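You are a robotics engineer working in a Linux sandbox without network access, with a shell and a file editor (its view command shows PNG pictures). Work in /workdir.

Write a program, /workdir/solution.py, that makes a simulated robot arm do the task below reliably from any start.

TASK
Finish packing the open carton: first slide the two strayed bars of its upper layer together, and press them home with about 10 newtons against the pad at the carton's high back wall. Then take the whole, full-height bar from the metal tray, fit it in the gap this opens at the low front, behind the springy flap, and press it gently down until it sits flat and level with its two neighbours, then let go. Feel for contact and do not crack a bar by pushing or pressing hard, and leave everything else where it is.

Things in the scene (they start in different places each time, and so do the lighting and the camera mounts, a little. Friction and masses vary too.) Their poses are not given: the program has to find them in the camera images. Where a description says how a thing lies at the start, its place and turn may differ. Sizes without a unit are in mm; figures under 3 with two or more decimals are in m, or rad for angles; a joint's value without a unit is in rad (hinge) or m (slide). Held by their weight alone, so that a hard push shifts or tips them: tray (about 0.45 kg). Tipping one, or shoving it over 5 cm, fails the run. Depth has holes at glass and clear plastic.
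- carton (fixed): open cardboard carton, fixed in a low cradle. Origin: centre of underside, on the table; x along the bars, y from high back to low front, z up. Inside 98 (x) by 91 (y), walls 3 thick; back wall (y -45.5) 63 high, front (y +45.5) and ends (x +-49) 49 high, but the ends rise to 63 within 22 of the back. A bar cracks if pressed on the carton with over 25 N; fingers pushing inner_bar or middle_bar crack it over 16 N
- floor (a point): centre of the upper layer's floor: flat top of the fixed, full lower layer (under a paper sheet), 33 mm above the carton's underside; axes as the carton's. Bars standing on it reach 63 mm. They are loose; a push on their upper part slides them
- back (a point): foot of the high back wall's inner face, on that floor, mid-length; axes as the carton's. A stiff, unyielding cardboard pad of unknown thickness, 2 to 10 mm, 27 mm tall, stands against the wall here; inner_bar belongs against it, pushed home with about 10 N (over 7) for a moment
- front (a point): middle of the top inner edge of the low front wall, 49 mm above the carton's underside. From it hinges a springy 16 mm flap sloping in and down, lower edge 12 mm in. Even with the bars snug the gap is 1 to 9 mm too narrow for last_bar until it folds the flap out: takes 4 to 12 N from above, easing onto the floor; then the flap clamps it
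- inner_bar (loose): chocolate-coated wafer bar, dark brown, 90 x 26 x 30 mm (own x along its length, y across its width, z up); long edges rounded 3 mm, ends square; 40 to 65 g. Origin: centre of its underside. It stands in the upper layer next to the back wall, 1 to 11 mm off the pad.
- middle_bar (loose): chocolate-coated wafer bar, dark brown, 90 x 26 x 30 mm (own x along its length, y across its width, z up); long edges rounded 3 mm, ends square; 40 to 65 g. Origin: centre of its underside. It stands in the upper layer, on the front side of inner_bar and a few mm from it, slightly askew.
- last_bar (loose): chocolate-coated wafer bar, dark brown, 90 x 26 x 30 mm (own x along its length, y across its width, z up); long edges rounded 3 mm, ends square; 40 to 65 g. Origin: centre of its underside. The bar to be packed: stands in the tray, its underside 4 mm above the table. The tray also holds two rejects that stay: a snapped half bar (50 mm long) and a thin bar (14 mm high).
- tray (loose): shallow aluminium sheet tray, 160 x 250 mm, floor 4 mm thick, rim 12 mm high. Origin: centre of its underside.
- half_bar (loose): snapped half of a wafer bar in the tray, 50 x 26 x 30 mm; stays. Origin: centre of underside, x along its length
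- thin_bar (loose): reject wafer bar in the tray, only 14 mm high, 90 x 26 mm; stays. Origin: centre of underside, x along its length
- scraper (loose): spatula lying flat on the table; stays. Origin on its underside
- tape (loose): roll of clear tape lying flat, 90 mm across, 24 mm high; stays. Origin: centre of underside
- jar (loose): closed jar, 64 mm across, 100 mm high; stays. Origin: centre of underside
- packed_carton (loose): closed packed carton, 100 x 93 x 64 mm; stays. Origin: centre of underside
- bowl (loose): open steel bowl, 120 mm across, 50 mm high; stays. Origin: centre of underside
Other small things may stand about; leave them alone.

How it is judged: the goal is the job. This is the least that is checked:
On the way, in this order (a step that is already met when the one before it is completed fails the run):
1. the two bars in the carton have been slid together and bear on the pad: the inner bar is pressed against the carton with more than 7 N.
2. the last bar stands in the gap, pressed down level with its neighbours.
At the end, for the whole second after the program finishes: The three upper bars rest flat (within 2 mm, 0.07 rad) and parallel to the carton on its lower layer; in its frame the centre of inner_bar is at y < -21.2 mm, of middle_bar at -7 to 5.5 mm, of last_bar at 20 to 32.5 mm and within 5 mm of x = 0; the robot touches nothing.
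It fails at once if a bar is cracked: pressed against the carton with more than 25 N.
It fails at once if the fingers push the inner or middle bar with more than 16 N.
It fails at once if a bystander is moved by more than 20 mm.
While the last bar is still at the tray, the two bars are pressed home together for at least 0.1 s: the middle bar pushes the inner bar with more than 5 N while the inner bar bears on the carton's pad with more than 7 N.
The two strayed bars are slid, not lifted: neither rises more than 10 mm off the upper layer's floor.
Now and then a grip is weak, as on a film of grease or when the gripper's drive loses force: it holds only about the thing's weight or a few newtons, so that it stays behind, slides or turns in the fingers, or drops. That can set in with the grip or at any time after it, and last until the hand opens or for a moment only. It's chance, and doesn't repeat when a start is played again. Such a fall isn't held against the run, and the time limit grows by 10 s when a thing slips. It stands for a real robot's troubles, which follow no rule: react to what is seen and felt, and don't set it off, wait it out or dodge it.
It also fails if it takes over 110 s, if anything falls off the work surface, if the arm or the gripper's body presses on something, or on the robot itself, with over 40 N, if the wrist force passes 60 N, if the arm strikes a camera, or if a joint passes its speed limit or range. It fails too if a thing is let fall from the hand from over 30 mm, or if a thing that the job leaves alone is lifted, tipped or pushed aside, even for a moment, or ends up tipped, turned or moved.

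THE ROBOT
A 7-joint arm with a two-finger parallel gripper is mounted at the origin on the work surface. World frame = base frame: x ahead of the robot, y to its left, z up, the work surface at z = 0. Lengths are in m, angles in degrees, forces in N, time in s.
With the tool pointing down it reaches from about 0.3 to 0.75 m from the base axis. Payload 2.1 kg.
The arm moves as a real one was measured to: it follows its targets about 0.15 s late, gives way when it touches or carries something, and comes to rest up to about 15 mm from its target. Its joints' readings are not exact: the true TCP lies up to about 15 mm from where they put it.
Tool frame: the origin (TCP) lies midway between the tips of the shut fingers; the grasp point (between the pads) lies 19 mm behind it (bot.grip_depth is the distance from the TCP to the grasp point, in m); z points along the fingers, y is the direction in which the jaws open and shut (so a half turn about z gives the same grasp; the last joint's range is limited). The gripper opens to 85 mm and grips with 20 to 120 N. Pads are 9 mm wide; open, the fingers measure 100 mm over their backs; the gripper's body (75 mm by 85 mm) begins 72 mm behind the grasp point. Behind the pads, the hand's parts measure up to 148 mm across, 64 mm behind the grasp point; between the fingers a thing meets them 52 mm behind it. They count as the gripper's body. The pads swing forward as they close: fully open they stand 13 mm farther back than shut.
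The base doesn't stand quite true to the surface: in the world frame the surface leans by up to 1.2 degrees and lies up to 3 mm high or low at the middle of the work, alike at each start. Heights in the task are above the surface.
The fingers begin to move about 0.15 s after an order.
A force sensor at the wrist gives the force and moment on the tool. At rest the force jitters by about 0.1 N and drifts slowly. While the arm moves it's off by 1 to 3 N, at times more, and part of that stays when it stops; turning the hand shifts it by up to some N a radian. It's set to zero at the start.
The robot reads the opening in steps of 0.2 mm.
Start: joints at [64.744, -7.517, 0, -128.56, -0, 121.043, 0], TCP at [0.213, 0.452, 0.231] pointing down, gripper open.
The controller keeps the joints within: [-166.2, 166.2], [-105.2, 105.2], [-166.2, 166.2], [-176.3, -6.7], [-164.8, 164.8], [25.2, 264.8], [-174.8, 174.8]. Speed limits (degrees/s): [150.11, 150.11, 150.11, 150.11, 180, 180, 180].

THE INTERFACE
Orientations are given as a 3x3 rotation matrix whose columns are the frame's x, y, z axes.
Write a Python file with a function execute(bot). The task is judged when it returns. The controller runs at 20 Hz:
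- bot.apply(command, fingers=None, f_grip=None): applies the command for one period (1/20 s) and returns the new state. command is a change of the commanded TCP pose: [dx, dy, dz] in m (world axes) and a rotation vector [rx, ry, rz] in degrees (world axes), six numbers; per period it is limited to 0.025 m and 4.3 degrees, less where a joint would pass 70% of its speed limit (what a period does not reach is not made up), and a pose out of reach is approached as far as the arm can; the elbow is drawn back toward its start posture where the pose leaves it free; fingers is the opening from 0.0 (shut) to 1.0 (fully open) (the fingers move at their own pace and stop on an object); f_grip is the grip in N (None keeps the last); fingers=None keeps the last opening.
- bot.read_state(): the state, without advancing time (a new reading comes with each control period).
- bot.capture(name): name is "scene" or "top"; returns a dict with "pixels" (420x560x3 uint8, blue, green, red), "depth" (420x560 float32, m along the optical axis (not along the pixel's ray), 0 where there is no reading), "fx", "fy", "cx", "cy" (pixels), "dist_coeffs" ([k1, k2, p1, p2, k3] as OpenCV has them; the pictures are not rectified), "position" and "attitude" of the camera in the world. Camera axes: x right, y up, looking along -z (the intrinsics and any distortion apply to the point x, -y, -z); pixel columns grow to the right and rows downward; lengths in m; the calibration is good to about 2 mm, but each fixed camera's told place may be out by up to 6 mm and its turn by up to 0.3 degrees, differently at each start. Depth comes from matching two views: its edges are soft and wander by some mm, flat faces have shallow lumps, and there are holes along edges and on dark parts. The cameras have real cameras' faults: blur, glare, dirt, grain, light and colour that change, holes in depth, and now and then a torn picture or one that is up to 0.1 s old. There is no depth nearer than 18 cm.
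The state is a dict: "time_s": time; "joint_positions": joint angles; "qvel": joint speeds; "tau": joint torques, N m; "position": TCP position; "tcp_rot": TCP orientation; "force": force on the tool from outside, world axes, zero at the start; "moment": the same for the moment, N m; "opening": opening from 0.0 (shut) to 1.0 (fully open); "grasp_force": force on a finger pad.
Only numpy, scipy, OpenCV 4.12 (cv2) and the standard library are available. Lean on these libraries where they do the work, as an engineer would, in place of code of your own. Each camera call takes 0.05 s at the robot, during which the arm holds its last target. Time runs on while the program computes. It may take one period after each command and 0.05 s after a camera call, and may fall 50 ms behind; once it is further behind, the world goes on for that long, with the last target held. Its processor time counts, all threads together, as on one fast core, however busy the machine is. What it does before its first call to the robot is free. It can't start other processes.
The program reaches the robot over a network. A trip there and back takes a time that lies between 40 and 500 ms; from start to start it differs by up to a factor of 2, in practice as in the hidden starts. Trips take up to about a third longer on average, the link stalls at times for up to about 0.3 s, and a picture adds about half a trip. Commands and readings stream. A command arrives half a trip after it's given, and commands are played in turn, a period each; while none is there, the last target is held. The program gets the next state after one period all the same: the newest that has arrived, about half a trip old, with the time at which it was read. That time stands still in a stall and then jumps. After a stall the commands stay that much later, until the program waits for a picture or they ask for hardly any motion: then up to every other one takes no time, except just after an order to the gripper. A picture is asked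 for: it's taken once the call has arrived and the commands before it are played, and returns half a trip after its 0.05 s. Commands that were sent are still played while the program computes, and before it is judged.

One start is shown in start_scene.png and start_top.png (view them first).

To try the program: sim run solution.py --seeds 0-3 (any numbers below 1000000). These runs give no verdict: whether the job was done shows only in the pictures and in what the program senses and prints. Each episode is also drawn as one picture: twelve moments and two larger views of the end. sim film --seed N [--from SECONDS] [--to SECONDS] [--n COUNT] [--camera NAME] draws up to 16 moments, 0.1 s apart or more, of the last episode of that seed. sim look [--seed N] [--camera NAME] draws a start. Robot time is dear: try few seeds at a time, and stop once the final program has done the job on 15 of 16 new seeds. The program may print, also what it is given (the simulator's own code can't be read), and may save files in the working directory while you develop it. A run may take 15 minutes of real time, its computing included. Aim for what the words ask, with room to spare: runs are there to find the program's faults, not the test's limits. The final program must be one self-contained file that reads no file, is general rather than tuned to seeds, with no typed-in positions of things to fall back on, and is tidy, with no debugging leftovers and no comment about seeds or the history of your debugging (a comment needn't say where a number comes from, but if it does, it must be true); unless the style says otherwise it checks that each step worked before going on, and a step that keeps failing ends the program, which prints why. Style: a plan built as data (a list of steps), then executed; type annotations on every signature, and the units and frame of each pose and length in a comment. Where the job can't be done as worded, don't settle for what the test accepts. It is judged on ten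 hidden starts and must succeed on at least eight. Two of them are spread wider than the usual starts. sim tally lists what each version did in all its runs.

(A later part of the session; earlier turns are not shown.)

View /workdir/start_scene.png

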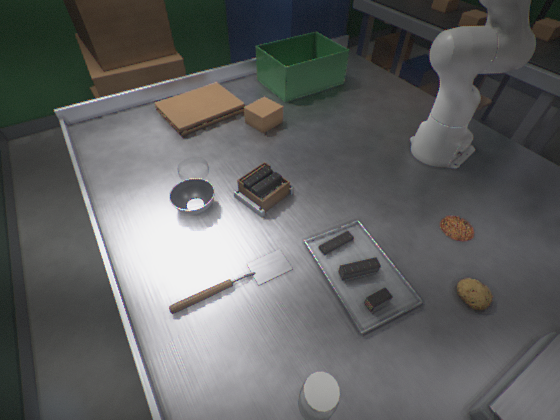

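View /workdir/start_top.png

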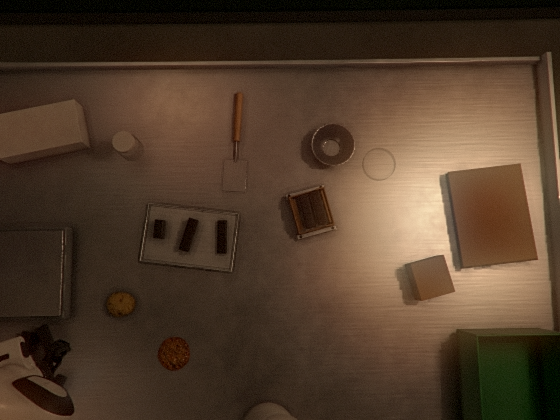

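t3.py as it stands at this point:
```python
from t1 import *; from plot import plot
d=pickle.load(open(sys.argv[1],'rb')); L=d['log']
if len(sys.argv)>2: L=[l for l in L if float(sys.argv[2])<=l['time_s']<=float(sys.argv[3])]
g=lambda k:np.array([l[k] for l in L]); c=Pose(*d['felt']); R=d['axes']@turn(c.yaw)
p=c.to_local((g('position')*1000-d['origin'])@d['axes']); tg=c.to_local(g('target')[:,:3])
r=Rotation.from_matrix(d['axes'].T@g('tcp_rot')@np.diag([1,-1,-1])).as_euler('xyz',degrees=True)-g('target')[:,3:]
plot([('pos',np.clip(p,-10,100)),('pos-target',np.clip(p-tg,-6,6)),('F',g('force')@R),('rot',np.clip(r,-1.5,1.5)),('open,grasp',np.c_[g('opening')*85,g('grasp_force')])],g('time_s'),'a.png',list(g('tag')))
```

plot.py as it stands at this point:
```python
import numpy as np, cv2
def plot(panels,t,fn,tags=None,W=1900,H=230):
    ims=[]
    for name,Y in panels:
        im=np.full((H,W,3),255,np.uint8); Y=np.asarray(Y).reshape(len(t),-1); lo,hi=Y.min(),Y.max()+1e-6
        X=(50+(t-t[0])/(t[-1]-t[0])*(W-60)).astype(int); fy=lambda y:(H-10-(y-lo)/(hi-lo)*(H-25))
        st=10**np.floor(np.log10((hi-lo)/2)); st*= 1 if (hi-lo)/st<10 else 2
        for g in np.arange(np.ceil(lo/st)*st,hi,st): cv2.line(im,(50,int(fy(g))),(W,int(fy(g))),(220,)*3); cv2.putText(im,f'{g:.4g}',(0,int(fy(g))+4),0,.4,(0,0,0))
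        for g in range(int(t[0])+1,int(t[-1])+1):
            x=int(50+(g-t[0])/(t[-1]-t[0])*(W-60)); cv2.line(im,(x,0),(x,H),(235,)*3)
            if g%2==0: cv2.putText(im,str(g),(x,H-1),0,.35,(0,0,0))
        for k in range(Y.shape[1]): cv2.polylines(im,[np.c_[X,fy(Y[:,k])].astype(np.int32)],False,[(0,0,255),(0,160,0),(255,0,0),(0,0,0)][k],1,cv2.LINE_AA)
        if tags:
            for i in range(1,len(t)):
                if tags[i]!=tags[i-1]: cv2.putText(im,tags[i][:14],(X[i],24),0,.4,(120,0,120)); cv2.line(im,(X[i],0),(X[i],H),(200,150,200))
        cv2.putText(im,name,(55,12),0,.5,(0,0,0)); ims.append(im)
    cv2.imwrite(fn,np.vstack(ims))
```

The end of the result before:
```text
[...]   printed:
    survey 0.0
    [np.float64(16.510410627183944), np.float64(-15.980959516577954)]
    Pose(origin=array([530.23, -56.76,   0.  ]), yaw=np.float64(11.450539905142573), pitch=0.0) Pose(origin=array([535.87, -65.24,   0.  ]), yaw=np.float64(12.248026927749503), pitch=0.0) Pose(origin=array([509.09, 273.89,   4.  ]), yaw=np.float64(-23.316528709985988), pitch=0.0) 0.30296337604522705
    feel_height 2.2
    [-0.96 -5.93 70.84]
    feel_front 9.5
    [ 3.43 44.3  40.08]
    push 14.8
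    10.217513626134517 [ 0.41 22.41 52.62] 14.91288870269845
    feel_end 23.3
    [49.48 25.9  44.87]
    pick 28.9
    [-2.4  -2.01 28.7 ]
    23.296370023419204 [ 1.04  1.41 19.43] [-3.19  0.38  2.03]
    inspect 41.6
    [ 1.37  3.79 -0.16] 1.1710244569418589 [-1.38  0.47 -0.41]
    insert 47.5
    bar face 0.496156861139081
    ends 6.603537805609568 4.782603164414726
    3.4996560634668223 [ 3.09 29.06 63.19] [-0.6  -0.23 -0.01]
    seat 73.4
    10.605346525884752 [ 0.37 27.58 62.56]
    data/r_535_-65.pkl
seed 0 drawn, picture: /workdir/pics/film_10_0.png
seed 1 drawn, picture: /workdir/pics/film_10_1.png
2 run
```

```bash
cd /workdir; python3 t3.py data/r_450_-91.pkl; mv a.png b.png; python3 t3.py data/r_535_-65.pkl 1 48; mv a.png c.png;  python3 t3.py data/r_535_-65.pkl 46 90
```

View /workdir/b.png

View /workdir/c.png

View /workdir/a.png

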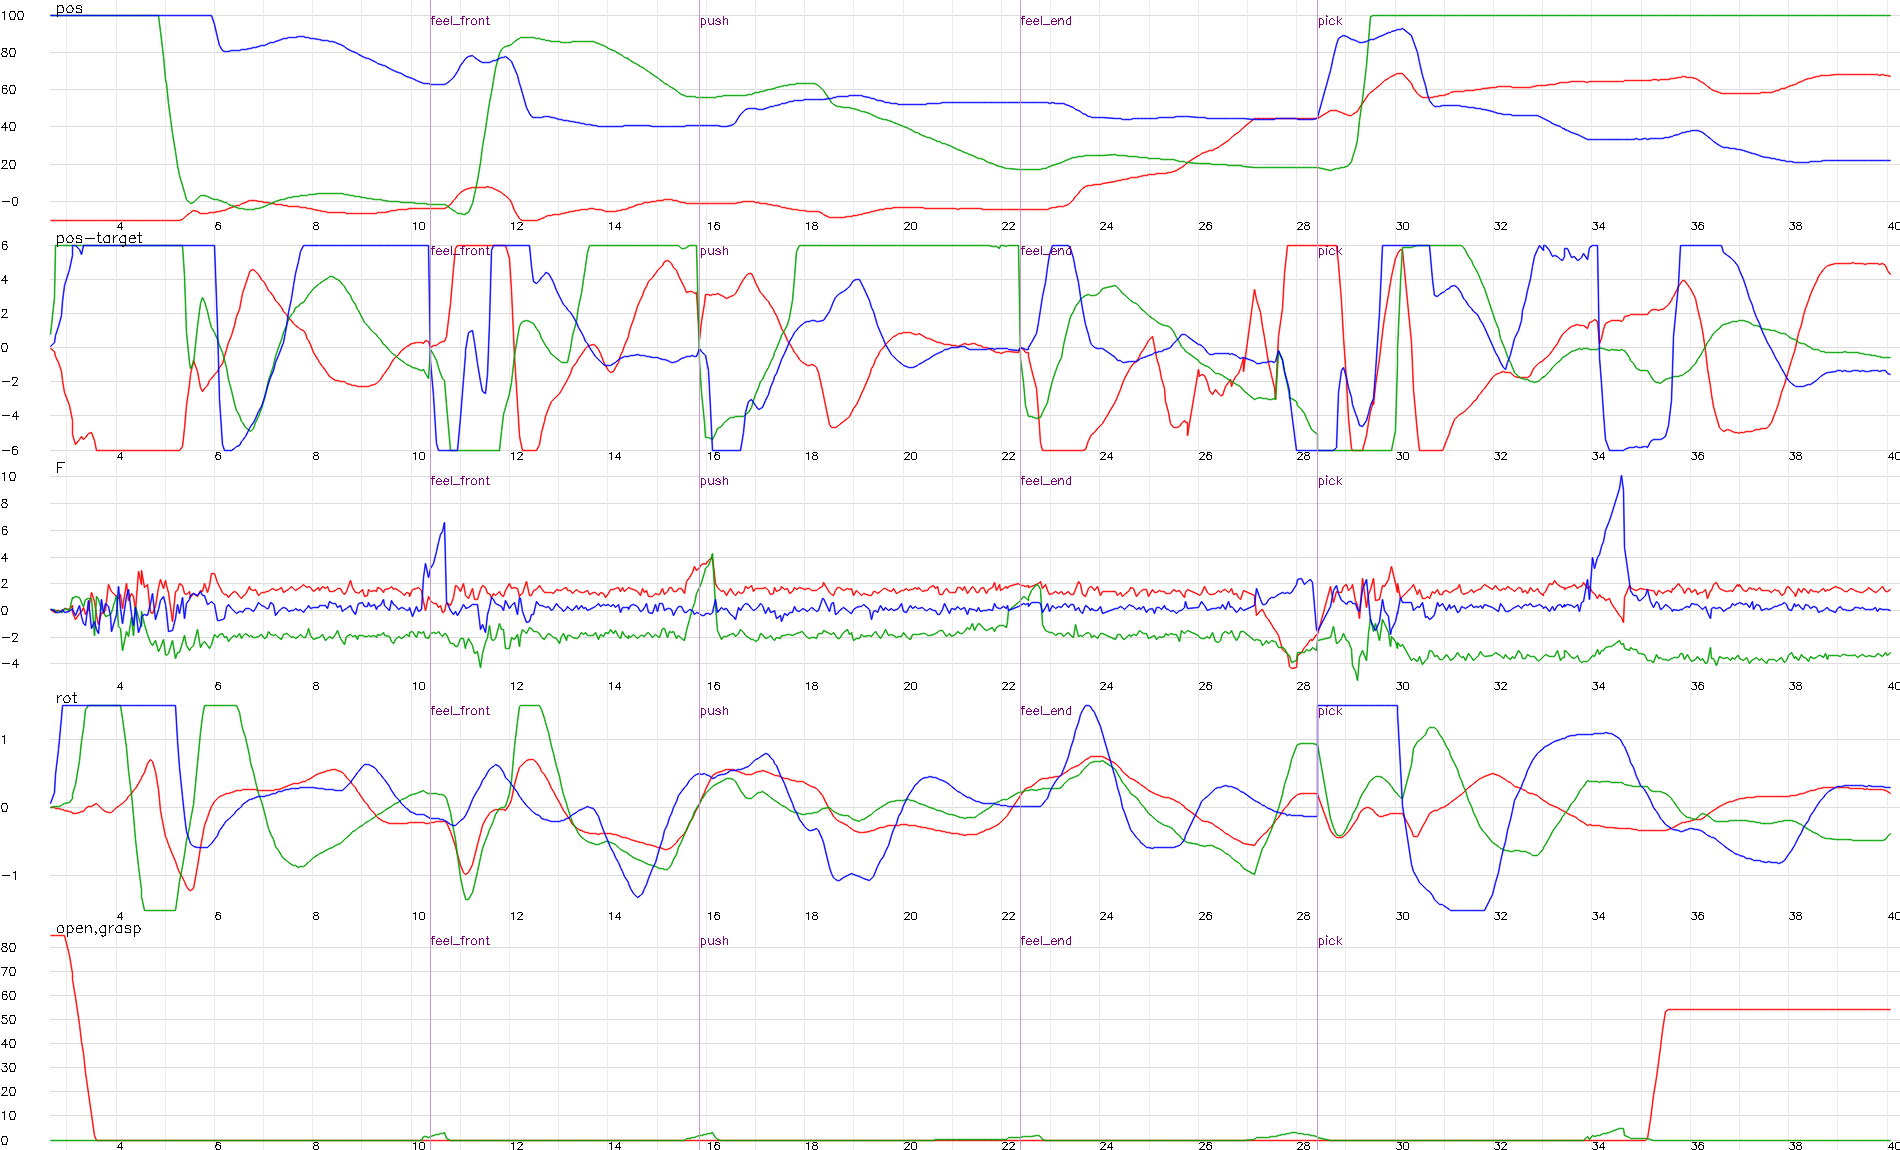

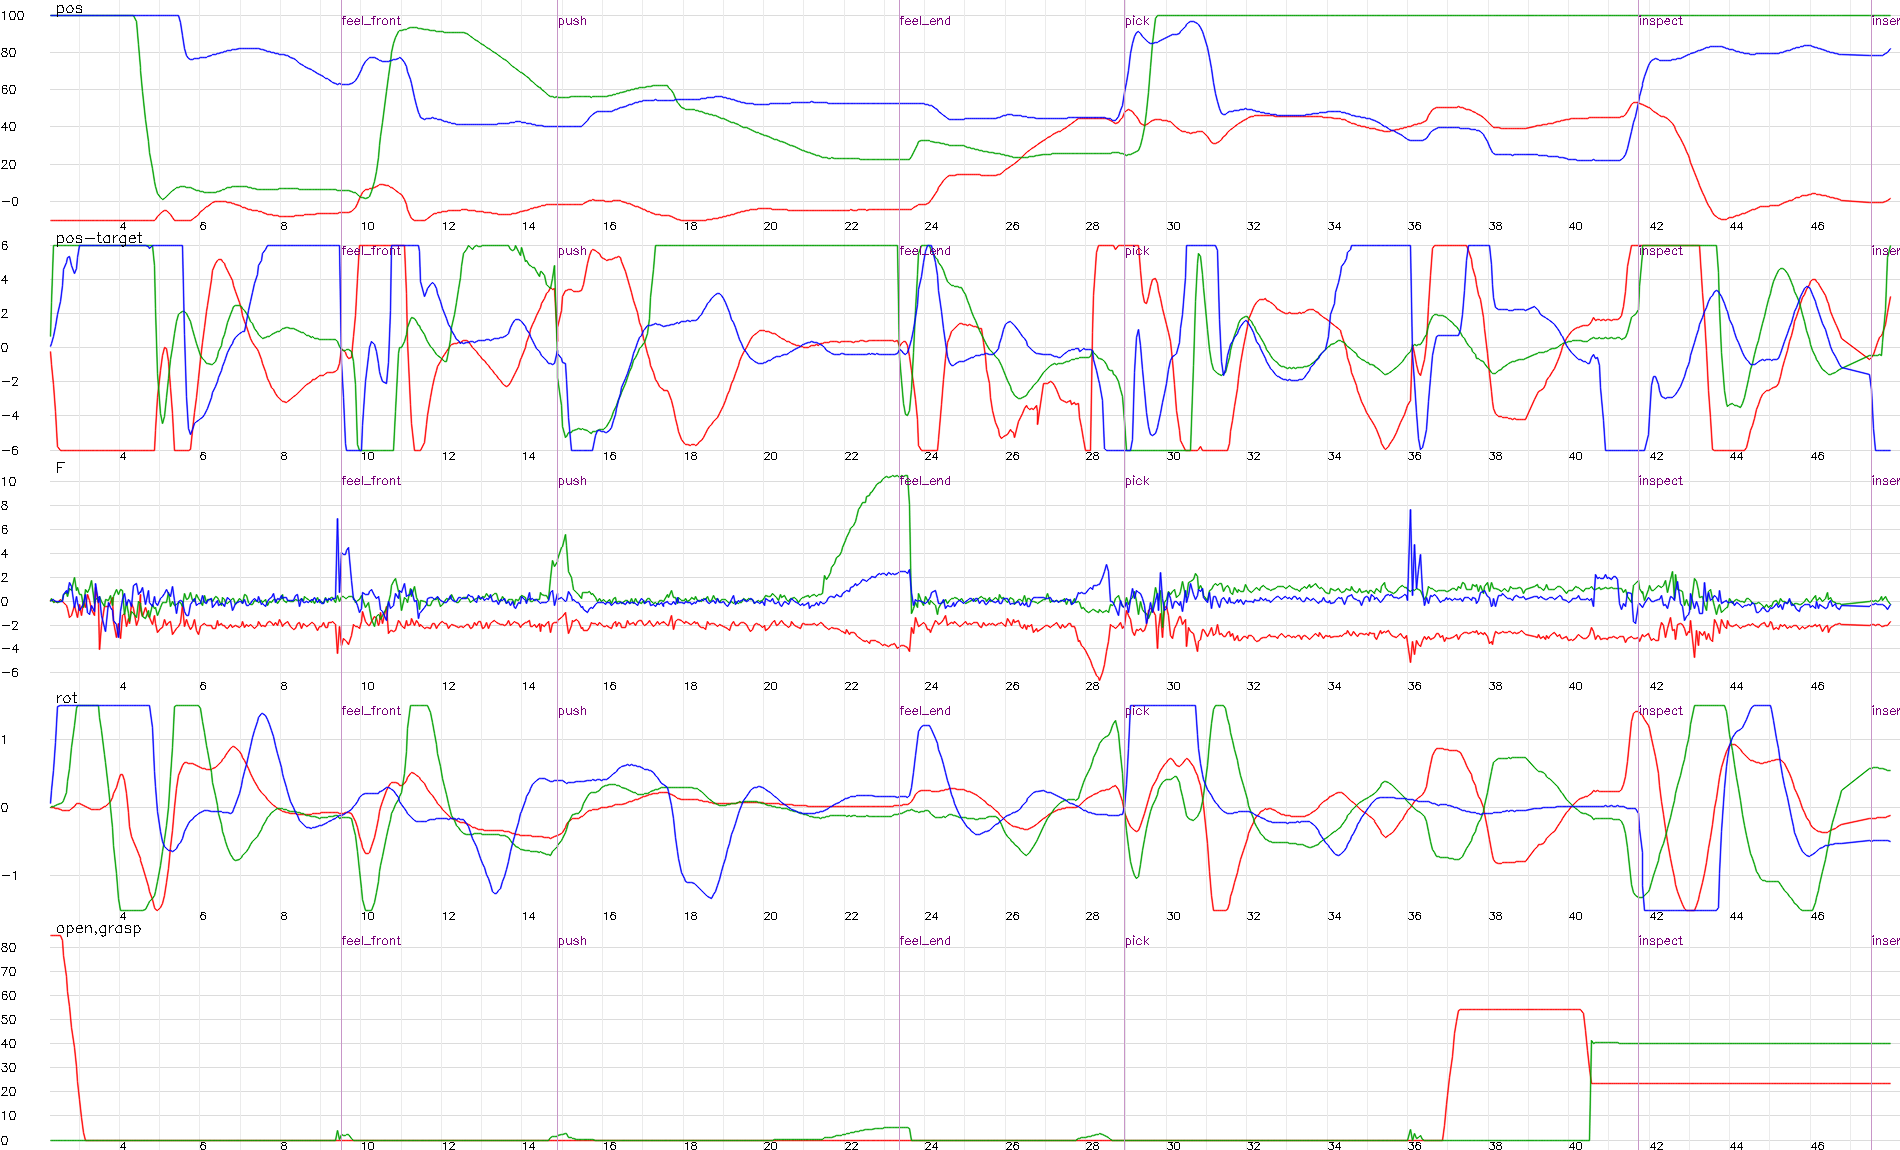

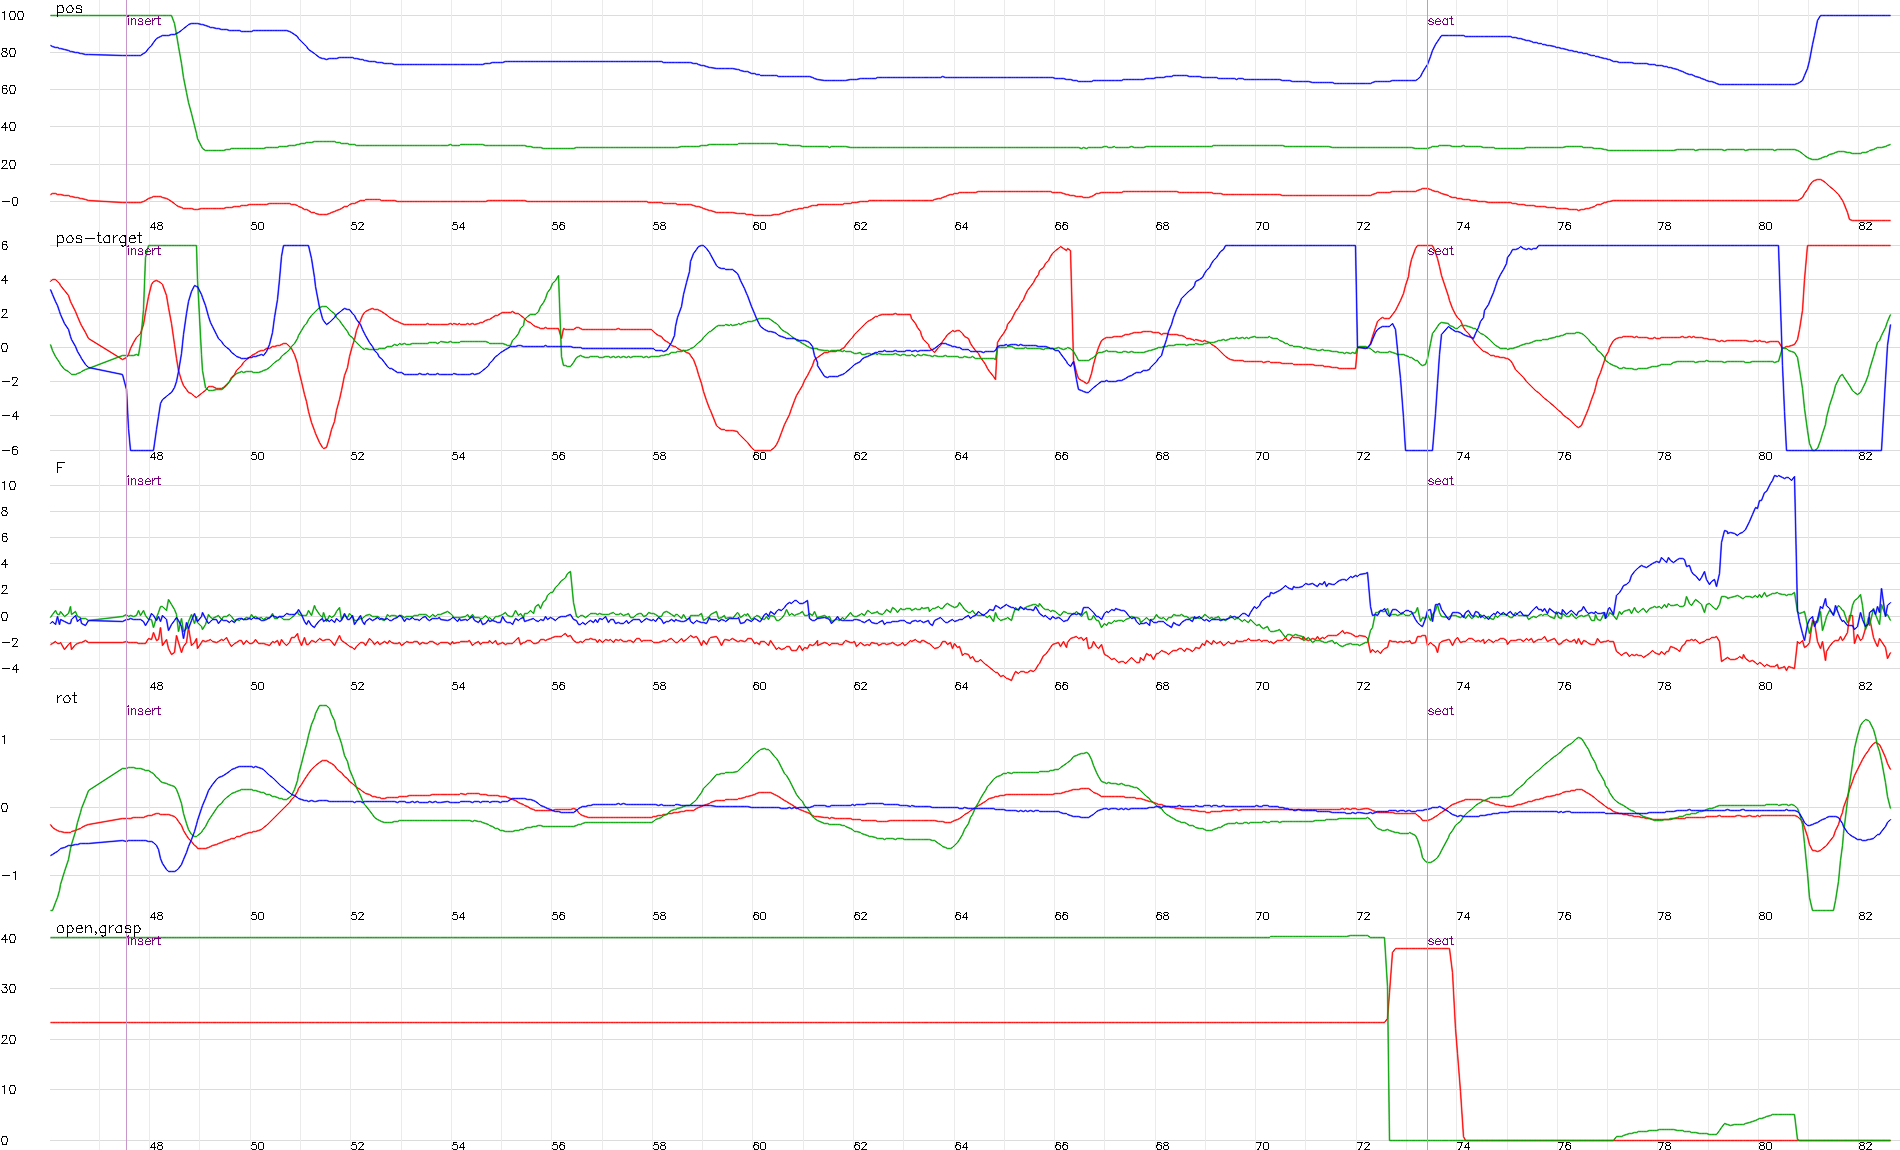

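```bash
cd /workdir; cat > kin.py <<'E'
import numpy as np, pickle
from scipy.spatial.transform import Rotation as Ro
DH=[(0,.333,0),(0,0,-90),(0,.316,90),(.0825,0,90),(-.0825,.384,-90),(0,0,90),(.088,0,90)]
def frames(q):
    T=np.eye(4); out=[]
    for (a,d,al),t in zip(DH,q):
        ca,sa,c,s=np.cos(np.radians(al)),np.sin(np.radians(al)),np.cos(t),np.sin(t)
        T=T@np.array([[c,-s,0,a],[s*ca,c*ca,-sa,-d*sa],[s*sa,c*sa,ca,d*ca],[0,0,0,1]]); out.append(T)
    return out
def jac(q,p):
    F=frames(q); return np.array([np.r_[np.cross(T[:3,2],p-T[:3,3]),T[:3,2]] for T in F]).T
def load(f):
    d=pickle.load(open(f,'rb')); L=d['log']; g=lambda k:np.array([l[k] for l in L])
    o=dict(t=g('time_s'),q=np.radians(g('joint_positions')),qv=np.radians(g('qvel')),tau=g('tau'),p=g('position'),R=g('tcp_rot'),F=g('force'),M=g('moment'),tag=list(g('tag')))
    c=g('sent') if 'sent' in L[0] else g('target')+g('trim')
    o['pc']=(c[:,:3]@d['axes'].T+d['origin'])/1000; o['Rc']=d['axes']@Ro.from_euler('xyz',c[:,3:],degrees=True).as_matrix()@np.diag([1,-1,-1])
    return o
def qcmd(o,k=.05):
    T=frames(o['q'][0])[-1]; X=np.linalg.inv(T)@np.r_[np.c_[o['R'][0],o['p'][0]],[[0,0,0,1]]]
    q0=np.radians([64.744,-7.517,0,-128.56,0,121.043,0]); q=q0.copy(); Q=[]
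    for p,R in zip(o['pc'],o['Rc']):
        for it in range(3):
            T=frames(q)[-1]@X; J=jac(q,T[:3,3]); Ji=np.linalg.pinv(J)
            q=q+Ji@np.r_[p-T[:3,3],Ro.from_matrix(R@T[:3,:3].T).as_rotvec()]+(it==0)*k*(np.eye(7)-Ji@J)@(q0-q)
        Q.append(q)
    return np.array(Q),X
if __name__=='__main__':
    from plot import plot
    o=load('data/r_535_-65.pkl'); Q,X=qcmd(o); print(X.round(4))
    print(np.abs([ (frames(q)[-1]@X)[:3,3]-p for q,p in zip(o['q'],o['p'])]).max(0))
    Qd=np.r_[Q[:1].repeat(6,0),Q[:-6]]; s=slice(0,900)
    plot([(f'j{j+1}: cmd-q, qvel/5, q',np.c_[np.clip(np.degrees(Qd-o['q'])[:,j],-3,3),np.clip(np.degrees(o['qv'][:,j])/2,-1,1)][s] if j not in(2,) else np.degrees(np.c_[Qd[:,j],o['q'][:,j]])[s]) for j in range(7)],o['t'][s],'a.png',o['tag'][s],H=190)
E
python3 kin.py
```

View /workdir/a.png

```text
[[ 1.     -0.      0.     -0.    ]
 [-0.      1.     -0.     -0.    ]
 [-0.      0.      1.      0.2984]
 [ 0.      0.      0.      1.    ]]
[7.77156117e-16 3.05311332e-16 4.02455846e-16]
```

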